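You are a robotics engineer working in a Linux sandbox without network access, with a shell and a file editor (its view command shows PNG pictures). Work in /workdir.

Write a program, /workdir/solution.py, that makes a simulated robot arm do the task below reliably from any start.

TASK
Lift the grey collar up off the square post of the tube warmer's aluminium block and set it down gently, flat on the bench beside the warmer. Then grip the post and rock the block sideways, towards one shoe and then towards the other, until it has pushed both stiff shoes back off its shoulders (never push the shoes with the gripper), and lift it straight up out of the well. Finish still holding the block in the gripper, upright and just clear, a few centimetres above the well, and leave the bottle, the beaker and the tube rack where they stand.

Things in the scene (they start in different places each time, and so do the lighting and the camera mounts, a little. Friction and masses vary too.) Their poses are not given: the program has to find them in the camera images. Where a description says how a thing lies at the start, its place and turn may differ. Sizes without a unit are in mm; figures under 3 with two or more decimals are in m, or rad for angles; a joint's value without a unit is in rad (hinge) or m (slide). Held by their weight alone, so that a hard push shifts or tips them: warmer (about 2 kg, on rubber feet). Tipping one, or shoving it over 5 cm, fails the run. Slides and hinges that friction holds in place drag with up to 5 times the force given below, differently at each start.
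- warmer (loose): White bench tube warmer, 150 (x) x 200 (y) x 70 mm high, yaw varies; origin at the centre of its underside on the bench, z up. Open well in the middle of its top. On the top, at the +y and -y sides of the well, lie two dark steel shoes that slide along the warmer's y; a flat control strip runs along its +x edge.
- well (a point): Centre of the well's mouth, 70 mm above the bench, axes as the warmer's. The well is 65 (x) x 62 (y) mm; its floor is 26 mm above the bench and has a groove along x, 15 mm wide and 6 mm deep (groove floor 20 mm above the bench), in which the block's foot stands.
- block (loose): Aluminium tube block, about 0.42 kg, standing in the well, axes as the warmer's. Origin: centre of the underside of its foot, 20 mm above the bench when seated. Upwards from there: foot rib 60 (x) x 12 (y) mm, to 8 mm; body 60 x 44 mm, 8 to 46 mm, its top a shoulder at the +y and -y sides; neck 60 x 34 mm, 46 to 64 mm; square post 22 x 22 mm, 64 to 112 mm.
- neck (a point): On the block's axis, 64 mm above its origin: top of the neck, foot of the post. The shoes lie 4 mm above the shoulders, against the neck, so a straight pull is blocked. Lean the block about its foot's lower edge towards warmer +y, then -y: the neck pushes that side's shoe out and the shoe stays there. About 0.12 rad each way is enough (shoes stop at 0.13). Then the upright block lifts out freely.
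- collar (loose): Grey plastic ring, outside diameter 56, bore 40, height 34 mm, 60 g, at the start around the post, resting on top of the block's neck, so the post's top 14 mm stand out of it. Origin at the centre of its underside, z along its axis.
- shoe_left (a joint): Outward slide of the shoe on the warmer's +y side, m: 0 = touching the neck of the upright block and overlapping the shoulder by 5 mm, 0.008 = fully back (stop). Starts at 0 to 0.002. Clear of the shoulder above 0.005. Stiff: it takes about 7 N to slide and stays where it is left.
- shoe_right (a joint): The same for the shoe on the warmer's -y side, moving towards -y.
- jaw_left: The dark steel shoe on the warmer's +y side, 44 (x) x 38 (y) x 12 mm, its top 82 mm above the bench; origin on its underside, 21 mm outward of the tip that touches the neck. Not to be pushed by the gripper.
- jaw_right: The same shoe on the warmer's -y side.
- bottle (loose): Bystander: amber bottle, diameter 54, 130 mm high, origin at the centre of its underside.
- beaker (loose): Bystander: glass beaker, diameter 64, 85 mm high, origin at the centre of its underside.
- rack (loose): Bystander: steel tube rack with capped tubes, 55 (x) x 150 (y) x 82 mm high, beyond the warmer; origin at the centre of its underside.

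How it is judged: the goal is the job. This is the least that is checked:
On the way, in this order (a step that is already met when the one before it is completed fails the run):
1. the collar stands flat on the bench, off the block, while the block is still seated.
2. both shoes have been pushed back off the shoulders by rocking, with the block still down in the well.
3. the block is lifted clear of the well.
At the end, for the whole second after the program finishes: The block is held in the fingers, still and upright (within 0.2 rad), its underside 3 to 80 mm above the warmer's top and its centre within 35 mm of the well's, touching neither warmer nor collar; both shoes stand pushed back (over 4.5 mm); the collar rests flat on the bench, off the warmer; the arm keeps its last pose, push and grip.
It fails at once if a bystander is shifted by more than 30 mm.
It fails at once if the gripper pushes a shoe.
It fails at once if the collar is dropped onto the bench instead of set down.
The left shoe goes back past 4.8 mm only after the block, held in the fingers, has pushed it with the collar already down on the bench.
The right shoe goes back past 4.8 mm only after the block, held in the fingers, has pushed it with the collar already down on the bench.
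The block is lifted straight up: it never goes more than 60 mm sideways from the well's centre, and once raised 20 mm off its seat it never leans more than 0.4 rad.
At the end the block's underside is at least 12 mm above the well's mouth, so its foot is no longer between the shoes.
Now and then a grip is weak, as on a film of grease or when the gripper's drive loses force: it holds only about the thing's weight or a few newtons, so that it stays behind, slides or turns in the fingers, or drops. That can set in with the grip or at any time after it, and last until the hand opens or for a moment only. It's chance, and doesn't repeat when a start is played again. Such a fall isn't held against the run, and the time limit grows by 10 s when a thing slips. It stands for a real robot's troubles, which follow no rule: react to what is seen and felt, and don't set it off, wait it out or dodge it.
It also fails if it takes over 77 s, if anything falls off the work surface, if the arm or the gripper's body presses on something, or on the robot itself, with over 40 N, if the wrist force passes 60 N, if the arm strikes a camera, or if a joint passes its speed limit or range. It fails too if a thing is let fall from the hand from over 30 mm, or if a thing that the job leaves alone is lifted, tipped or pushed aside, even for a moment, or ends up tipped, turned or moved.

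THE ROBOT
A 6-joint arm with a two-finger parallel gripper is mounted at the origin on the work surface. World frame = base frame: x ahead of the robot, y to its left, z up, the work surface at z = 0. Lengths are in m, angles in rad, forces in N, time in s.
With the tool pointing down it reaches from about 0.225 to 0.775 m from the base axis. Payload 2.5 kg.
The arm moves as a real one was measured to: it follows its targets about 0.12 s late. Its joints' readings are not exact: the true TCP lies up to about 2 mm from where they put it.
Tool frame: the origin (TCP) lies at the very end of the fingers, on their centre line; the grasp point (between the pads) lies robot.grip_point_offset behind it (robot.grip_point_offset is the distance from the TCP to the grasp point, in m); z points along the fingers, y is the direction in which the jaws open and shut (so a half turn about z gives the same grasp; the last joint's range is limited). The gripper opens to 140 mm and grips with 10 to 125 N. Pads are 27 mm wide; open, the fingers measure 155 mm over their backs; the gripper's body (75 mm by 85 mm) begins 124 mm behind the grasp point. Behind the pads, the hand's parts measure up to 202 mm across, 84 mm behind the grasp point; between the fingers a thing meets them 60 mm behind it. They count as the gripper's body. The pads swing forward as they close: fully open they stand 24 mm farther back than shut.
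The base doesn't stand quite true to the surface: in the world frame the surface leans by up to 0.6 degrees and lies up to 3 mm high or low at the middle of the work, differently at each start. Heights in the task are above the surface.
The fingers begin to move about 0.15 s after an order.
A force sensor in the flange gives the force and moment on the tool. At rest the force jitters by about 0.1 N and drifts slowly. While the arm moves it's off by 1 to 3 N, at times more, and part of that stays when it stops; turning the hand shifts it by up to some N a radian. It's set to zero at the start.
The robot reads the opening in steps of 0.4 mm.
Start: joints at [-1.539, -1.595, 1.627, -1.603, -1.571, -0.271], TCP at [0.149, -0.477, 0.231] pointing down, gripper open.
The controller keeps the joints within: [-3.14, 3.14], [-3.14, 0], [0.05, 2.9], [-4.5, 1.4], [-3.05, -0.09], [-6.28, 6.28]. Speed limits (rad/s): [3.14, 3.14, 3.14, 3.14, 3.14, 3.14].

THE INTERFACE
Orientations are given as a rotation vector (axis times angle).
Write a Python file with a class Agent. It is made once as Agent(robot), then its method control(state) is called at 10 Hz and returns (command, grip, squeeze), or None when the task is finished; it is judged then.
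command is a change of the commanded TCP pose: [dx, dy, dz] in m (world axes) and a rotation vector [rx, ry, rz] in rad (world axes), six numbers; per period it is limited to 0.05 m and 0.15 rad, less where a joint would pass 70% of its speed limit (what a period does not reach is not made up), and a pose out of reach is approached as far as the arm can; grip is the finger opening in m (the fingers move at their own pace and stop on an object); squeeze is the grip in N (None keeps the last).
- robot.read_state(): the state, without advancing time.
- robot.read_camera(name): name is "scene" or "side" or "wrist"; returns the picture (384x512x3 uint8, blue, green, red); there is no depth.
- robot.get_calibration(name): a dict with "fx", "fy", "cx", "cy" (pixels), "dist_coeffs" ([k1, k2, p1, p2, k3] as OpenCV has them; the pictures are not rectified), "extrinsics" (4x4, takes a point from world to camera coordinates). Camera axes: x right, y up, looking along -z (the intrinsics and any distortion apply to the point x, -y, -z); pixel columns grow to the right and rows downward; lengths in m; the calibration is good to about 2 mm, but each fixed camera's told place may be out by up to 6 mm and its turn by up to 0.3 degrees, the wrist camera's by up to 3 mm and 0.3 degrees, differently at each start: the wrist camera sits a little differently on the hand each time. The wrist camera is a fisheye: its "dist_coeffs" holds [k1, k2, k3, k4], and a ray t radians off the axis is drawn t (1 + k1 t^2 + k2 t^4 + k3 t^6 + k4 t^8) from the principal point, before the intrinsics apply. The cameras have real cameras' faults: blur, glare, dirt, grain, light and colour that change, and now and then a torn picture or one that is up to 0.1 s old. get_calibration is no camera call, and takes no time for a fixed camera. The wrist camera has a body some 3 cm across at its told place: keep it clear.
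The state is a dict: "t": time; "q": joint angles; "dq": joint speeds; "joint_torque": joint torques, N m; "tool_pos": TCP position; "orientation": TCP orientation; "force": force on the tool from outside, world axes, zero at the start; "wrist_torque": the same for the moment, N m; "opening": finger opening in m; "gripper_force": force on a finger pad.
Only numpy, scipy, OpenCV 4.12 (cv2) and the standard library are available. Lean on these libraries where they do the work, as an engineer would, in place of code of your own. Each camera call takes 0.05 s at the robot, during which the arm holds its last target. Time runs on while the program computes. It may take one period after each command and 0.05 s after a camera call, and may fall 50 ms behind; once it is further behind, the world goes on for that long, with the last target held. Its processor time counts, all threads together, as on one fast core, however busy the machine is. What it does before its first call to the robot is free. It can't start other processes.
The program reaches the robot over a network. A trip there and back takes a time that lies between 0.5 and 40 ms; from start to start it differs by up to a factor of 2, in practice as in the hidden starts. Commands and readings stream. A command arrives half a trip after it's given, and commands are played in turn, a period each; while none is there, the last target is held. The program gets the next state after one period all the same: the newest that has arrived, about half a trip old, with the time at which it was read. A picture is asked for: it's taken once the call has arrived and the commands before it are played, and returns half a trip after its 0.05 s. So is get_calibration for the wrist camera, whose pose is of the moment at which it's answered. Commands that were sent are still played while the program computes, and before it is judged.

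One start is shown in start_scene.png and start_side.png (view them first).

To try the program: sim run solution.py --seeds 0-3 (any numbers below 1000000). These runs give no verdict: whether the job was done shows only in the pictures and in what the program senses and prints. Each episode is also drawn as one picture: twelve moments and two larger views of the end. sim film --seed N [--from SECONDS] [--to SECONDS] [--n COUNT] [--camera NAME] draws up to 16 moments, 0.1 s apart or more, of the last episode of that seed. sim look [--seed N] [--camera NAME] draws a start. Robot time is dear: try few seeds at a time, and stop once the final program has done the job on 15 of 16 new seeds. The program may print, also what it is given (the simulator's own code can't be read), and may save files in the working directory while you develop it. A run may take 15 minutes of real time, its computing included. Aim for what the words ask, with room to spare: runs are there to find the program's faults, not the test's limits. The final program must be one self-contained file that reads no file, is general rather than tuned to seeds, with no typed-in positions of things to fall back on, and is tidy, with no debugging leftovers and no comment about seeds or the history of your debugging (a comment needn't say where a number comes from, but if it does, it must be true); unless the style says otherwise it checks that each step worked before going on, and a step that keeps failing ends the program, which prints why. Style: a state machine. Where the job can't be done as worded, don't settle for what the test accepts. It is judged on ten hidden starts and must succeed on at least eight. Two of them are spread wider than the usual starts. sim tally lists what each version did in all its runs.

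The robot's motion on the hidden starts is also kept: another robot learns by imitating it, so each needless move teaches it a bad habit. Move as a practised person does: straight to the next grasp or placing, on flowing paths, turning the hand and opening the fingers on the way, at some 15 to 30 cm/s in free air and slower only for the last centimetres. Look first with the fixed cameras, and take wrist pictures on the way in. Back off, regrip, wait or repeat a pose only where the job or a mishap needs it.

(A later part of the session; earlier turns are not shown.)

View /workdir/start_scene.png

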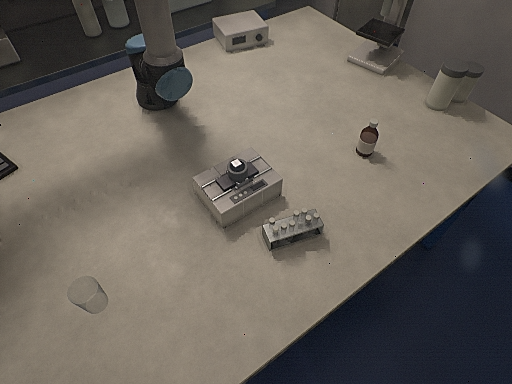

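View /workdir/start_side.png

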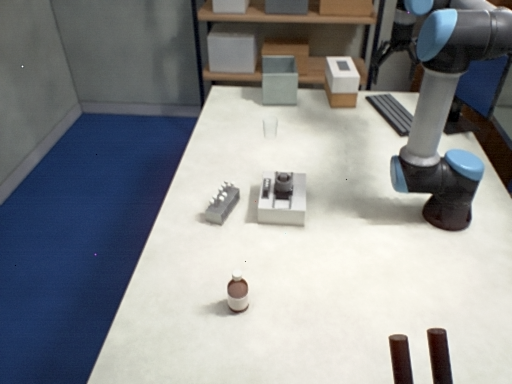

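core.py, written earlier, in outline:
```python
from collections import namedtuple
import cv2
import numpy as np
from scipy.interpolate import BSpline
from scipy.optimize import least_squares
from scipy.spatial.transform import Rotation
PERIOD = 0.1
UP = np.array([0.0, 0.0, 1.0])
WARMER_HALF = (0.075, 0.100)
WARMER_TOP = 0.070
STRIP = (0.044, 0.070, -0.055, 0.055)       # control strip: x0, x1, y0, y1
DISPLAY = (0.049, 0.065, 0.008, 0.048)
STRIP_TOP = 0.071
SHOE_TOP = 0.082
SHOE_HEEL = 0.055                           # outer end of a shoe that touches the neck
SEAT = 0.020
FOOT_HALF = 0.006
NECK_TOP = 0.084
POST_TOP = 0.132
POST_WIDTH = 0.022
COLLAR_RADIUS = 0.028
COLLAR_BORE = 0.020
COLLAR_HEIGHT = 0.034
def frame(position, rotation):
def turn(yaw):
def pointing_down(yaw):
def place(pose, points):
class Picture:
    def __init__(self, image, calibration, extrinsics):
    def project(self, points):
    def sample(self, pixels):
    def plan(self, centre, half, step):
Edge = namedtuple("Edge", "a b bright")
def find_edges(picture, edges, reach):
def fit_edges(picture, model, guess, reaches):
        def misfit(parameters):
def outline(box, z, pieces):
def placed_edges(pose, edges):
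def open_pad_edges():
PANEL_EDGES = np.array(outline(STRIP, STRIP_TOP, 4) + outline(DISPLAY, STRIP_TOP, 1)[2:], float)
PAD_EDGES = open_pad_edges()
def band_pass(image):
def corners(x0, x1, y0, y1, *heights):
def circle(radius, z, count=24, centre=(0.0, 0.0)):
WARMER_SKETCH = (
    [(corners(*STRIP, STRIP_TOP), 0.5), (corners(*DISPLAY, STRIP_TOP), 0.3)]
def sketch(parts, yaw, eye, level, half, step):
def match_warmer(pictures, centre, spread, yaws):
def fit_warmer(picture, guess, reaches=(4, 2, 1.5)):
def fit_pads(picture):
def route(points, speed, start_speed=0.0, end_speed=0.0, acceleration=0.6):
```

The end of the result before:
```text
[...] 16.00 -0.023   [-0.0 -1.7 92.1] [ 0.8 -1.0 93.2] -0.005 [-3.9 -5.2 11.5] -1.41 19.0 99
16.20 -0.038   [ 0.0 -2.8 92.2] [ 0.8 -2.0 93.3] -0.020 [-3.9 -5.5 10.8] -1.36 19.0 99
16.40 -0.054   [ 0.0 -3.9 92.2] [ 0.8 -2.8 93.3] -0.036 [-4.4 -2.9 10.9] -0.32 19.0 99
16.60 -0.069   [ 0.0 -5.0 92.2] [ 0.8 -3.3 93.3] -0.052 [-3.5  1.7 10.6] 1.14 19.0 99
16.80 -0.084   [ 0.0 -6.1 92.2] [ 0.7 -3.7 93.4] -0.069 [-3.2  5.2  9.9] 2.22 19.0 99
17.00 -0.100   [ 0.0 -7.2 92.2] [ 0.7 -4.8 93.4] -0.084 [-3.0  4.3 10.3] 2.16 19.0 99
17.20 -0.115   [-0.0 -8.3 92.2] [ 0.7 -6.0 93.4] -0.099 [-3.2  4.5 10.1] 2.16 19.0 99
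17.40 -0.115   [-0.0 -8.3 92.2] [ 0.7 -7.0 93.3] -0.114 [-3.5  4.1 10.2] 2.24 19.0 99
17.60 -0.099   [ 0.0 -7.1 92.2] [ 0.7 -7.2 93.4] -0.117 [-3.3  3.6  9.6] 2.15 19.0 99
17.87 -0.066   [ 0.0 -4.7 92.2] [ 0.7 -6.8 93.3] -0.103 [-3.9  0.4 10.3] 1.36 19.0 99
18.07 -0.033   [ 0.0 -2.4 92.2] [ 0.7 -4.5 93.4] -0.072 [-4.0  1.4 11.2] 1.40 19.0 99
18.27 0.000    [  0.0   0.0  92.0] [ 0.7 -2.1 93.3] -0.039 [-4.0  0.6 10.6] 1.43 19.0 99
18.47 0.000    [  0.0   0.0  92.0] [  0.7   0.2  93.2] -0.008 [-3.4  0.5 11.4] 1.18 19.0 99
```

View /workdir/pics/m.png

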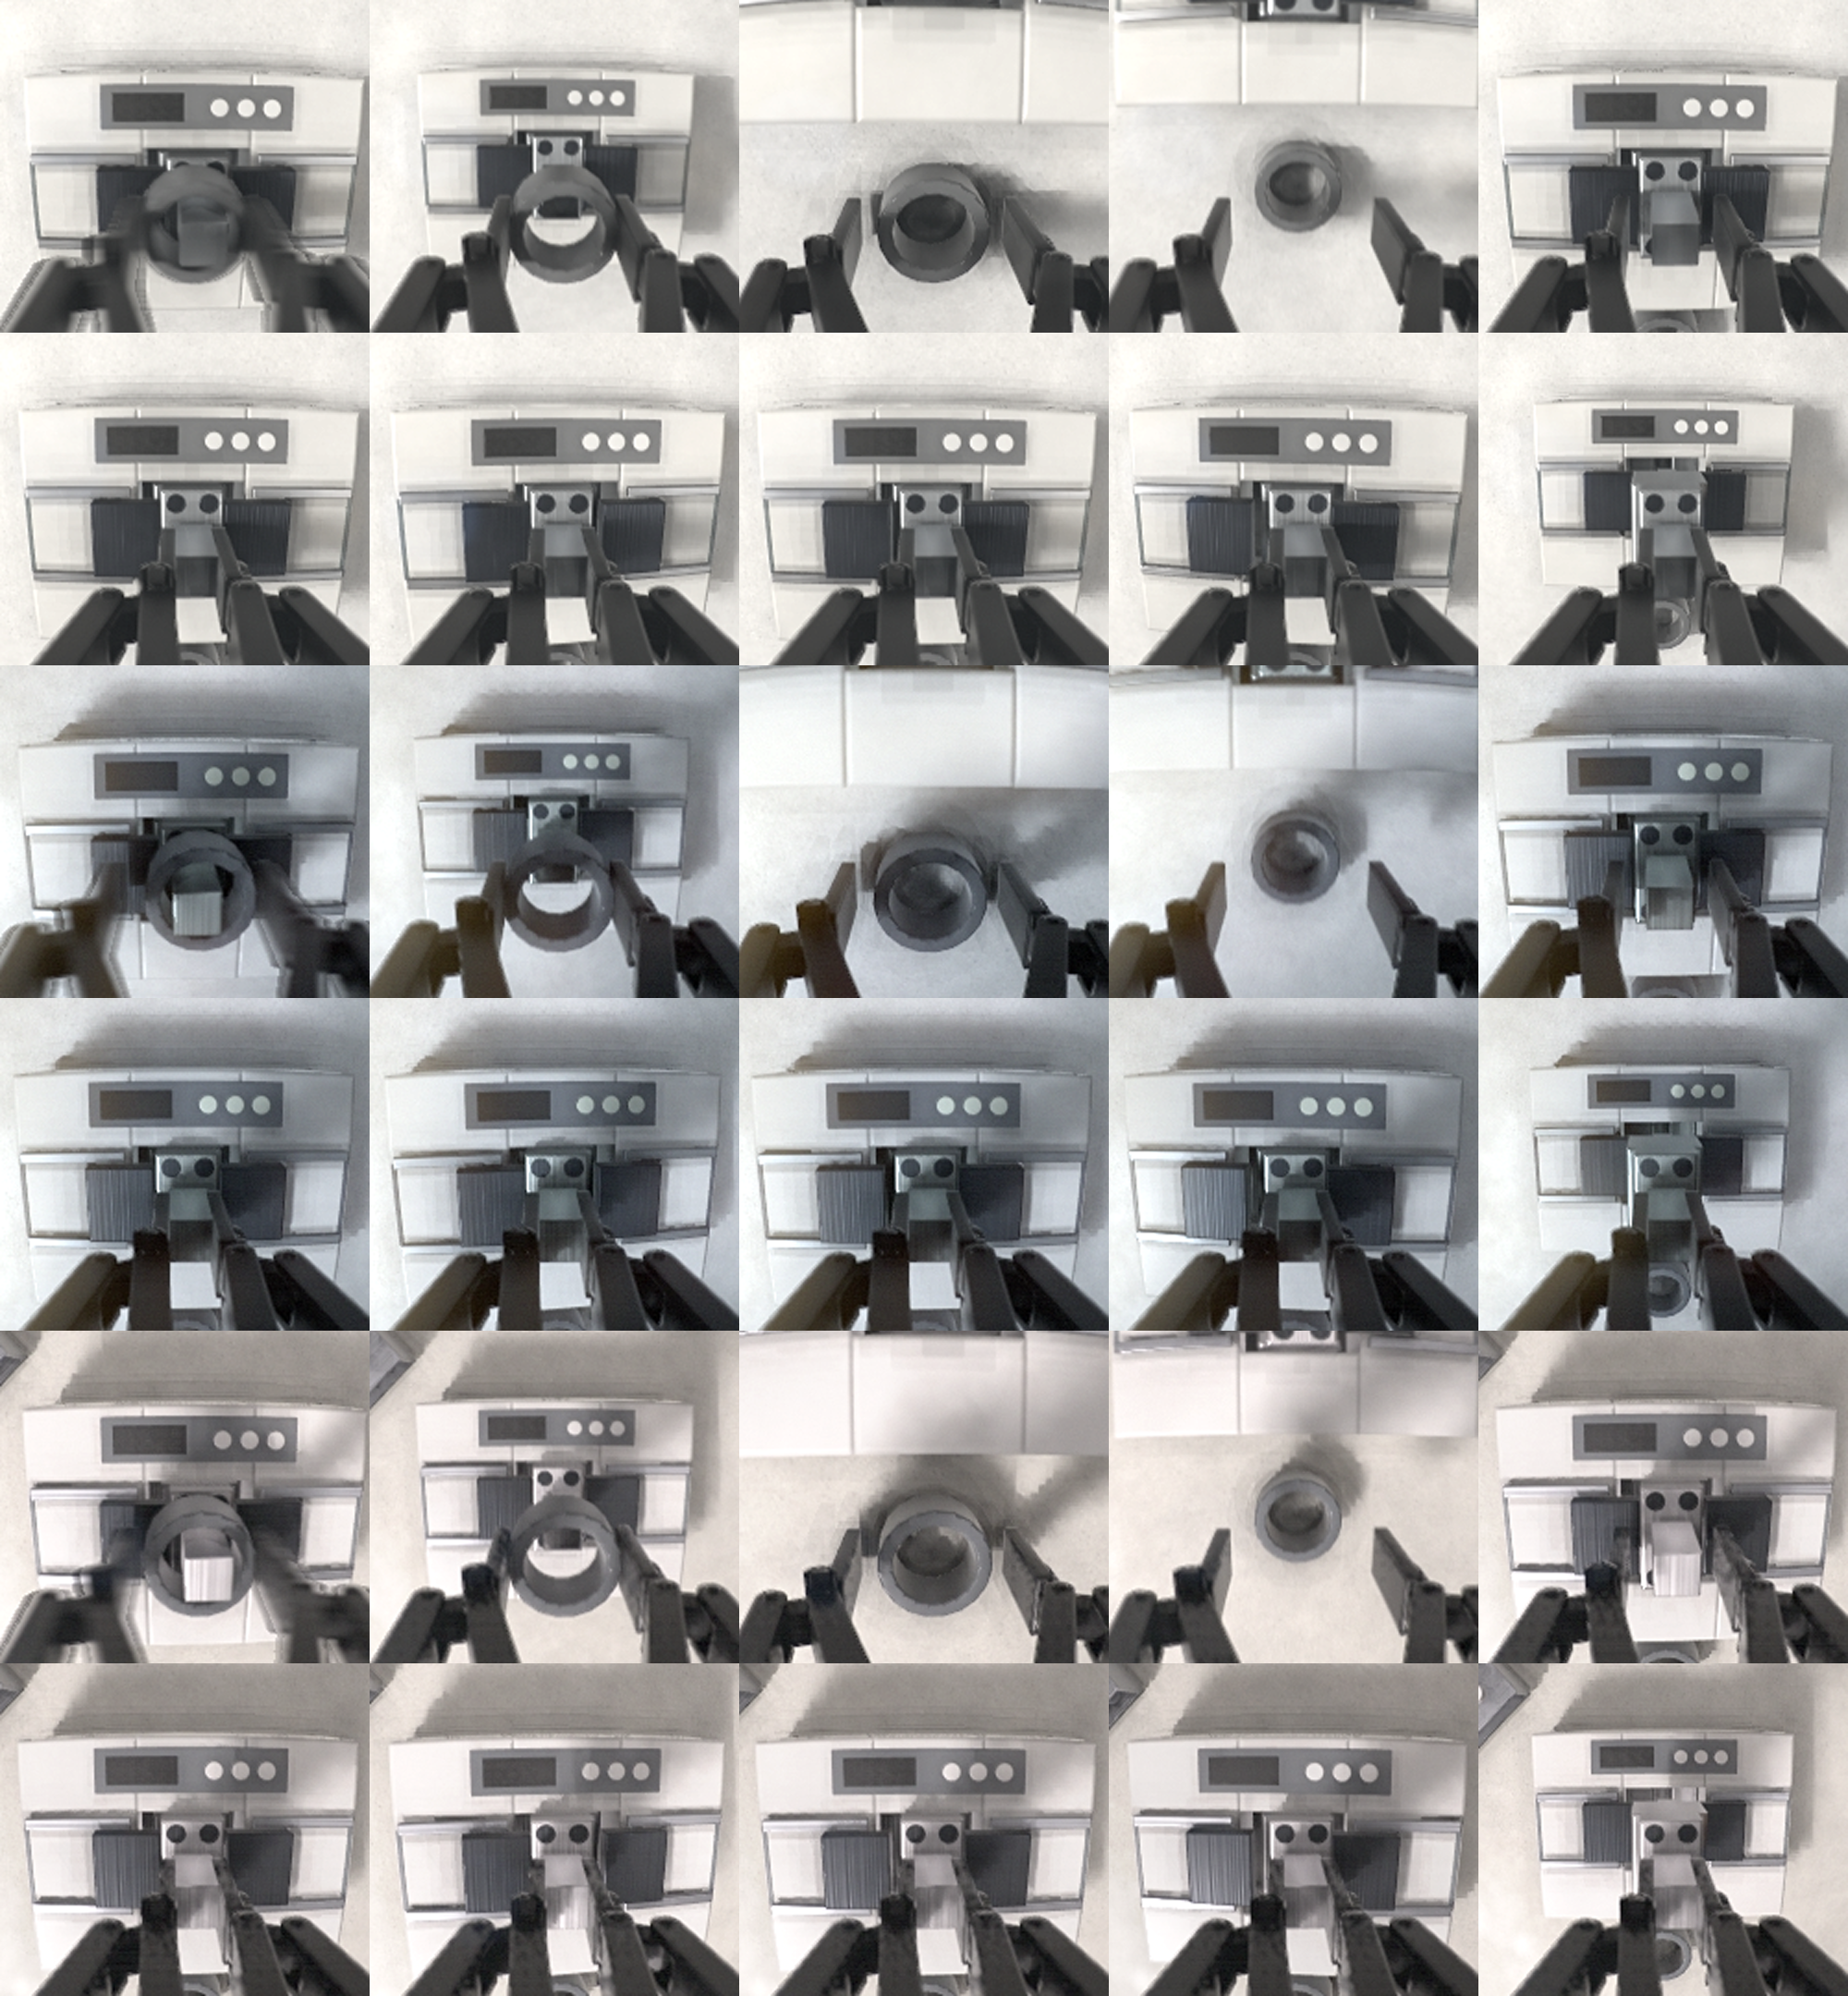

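```bash
cd /workdir; python3 - <<'E'
from core import *
import pickle,glob
np.set_printoptions(precision=1,suppress=True,linewidth=200)
rows=[]
for f in sorted(glob.glob('data/p2_*')):
    log,pics,w=pickle.load(open(f,'rb'));row=[]
    for tag,im,cal,E,st in pics[5:]:
        P=Picture(im,cal,E);q,s=fit_warmer(P,w,(6,3,1.5))
        ed=np.array([Edge((x,s*.059,.082),(x+.012,s*.059,.082),(0,s,0)) for s in(1,-1) for x in (-.012,.005)],float)
        ed=placed_edges(q,ed);px,n,c=find_edges(P,ed,5.5)
        m=ed[:,:2].mean(1);p0=P.project(m);p1=P.project(m+ed[:,2]*.001)
        tcp=turn(-w[3]).apply(st['tool_pos']-w[:3])*1e3
        print(tag,4+((px-p0)*n).sum(1)/((p1-p0)*n).sum(1),c*100,tcp)
        if tag=='gripp':
            Q=Picture(im,cal,E@frame(q[:3],turn(q[3])));g=Q.plan([0,0,.084],300,.00025);row.append((np.exp(g)/np.exp(g).max()*255).astype(np.uint8))
    rows.append(row[0])
cv2.imwrite('pics/m.png',np.hstack(rows))
E
```

View /workdir/pics/m.png

```text
pre [1.8 1.7 0.7 0.9] [43.6 40.7 41.3 33.6] [ 0. -0. 93.]
gripp [1.9 1.9 0.7 0.9] [44.6 39.2 40.2 31.3] [ 0.3  0.1 93.4]
0.115 [6.1 6.2 0.6 0.8] [42.8 33.  36.3 31.8] [ 0.8  7.4 93.3]
0.000 [5.8 5.7 0.8 0.9] [43.6 39.7 38.3 34.1] [ 0.9 -0.4 93.2]
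-0.115 [5.8 5.7 5.2 5.2] [43.5 39.2 33.7 32.2] [ 0.7 -7.3 93.3]
0.000 [5.9 5.7 5.3 5.4] [43.1 40.1 35.6 31.2] [ 0.8  0.5 93.2]
lift [5.8 5.4 5.5 5.4] [44.  42.3 38.8 33.3] [ -0.3  -0.  176.9]
pre [1.8 1.6 6.3 1.1] [19.6 21.7 19.5 42.1] [-0.  0. 93.]
gripp [1.8 1.7 6.3 6.1] [18.8 20.  23.5 23.7] [ 0.2 -0.2 93.4]
0.115 [6.  5.8 1.1 1. ] [19.  21.1 36.8 38.2] [ 0.5  7.1 93.3]
0.000 [5.9 5.9 6.5 6.2] [21.9 23.7 23.  23.3] [ 0.7 -0.9 93.2]
-0.115 [6.1 5.9 5.7 5.6] [19.2 20.8 29.5 38.8] [ 0.9 -7.4 93.3]
0.000 [5.8 5.7 5.7 5.7] [21.8 24.  32.5 34.3] [ 0.9 -0.1 93.2]
lift [5.6 5.4 5.6 5.2] [17.6 28.1 35.3 54.4] [ -0.2   0.1 176.6]
pre [0.9 0.8 2.  1.9] [32.8 33.  44.8 44.4] [ 0.  0. 93.]
gripp [0.9 0.8 1.9 2. ] [31.7 32.  45.7 40.6] [ 0.2 -0.  93.4]
0.115 [6.1 5.9 1.8 1.9] [30.4 35.3 47.7 41.7] [ 0.7  7.2 93.2]
0.000 [6.  5.9 2.  2. ] [28. 33. 45. 41.] [ 0.8 -0.7 93.2]
-0.115 [6.  6.  5.1 5.2] [32.6 35.5 40.2 38.5] [ 0.7 -7.2 93.3]
0.000 [6.2 6.1 5.  9.3] [29.5 33.1 43.4 22.4] [ 0.8  0.6 93.2]
lift [5.9 5.9 5.4 5.2] [43.6 36.4 42.3 38.1] [ -0.3  -0.  176.4]
```

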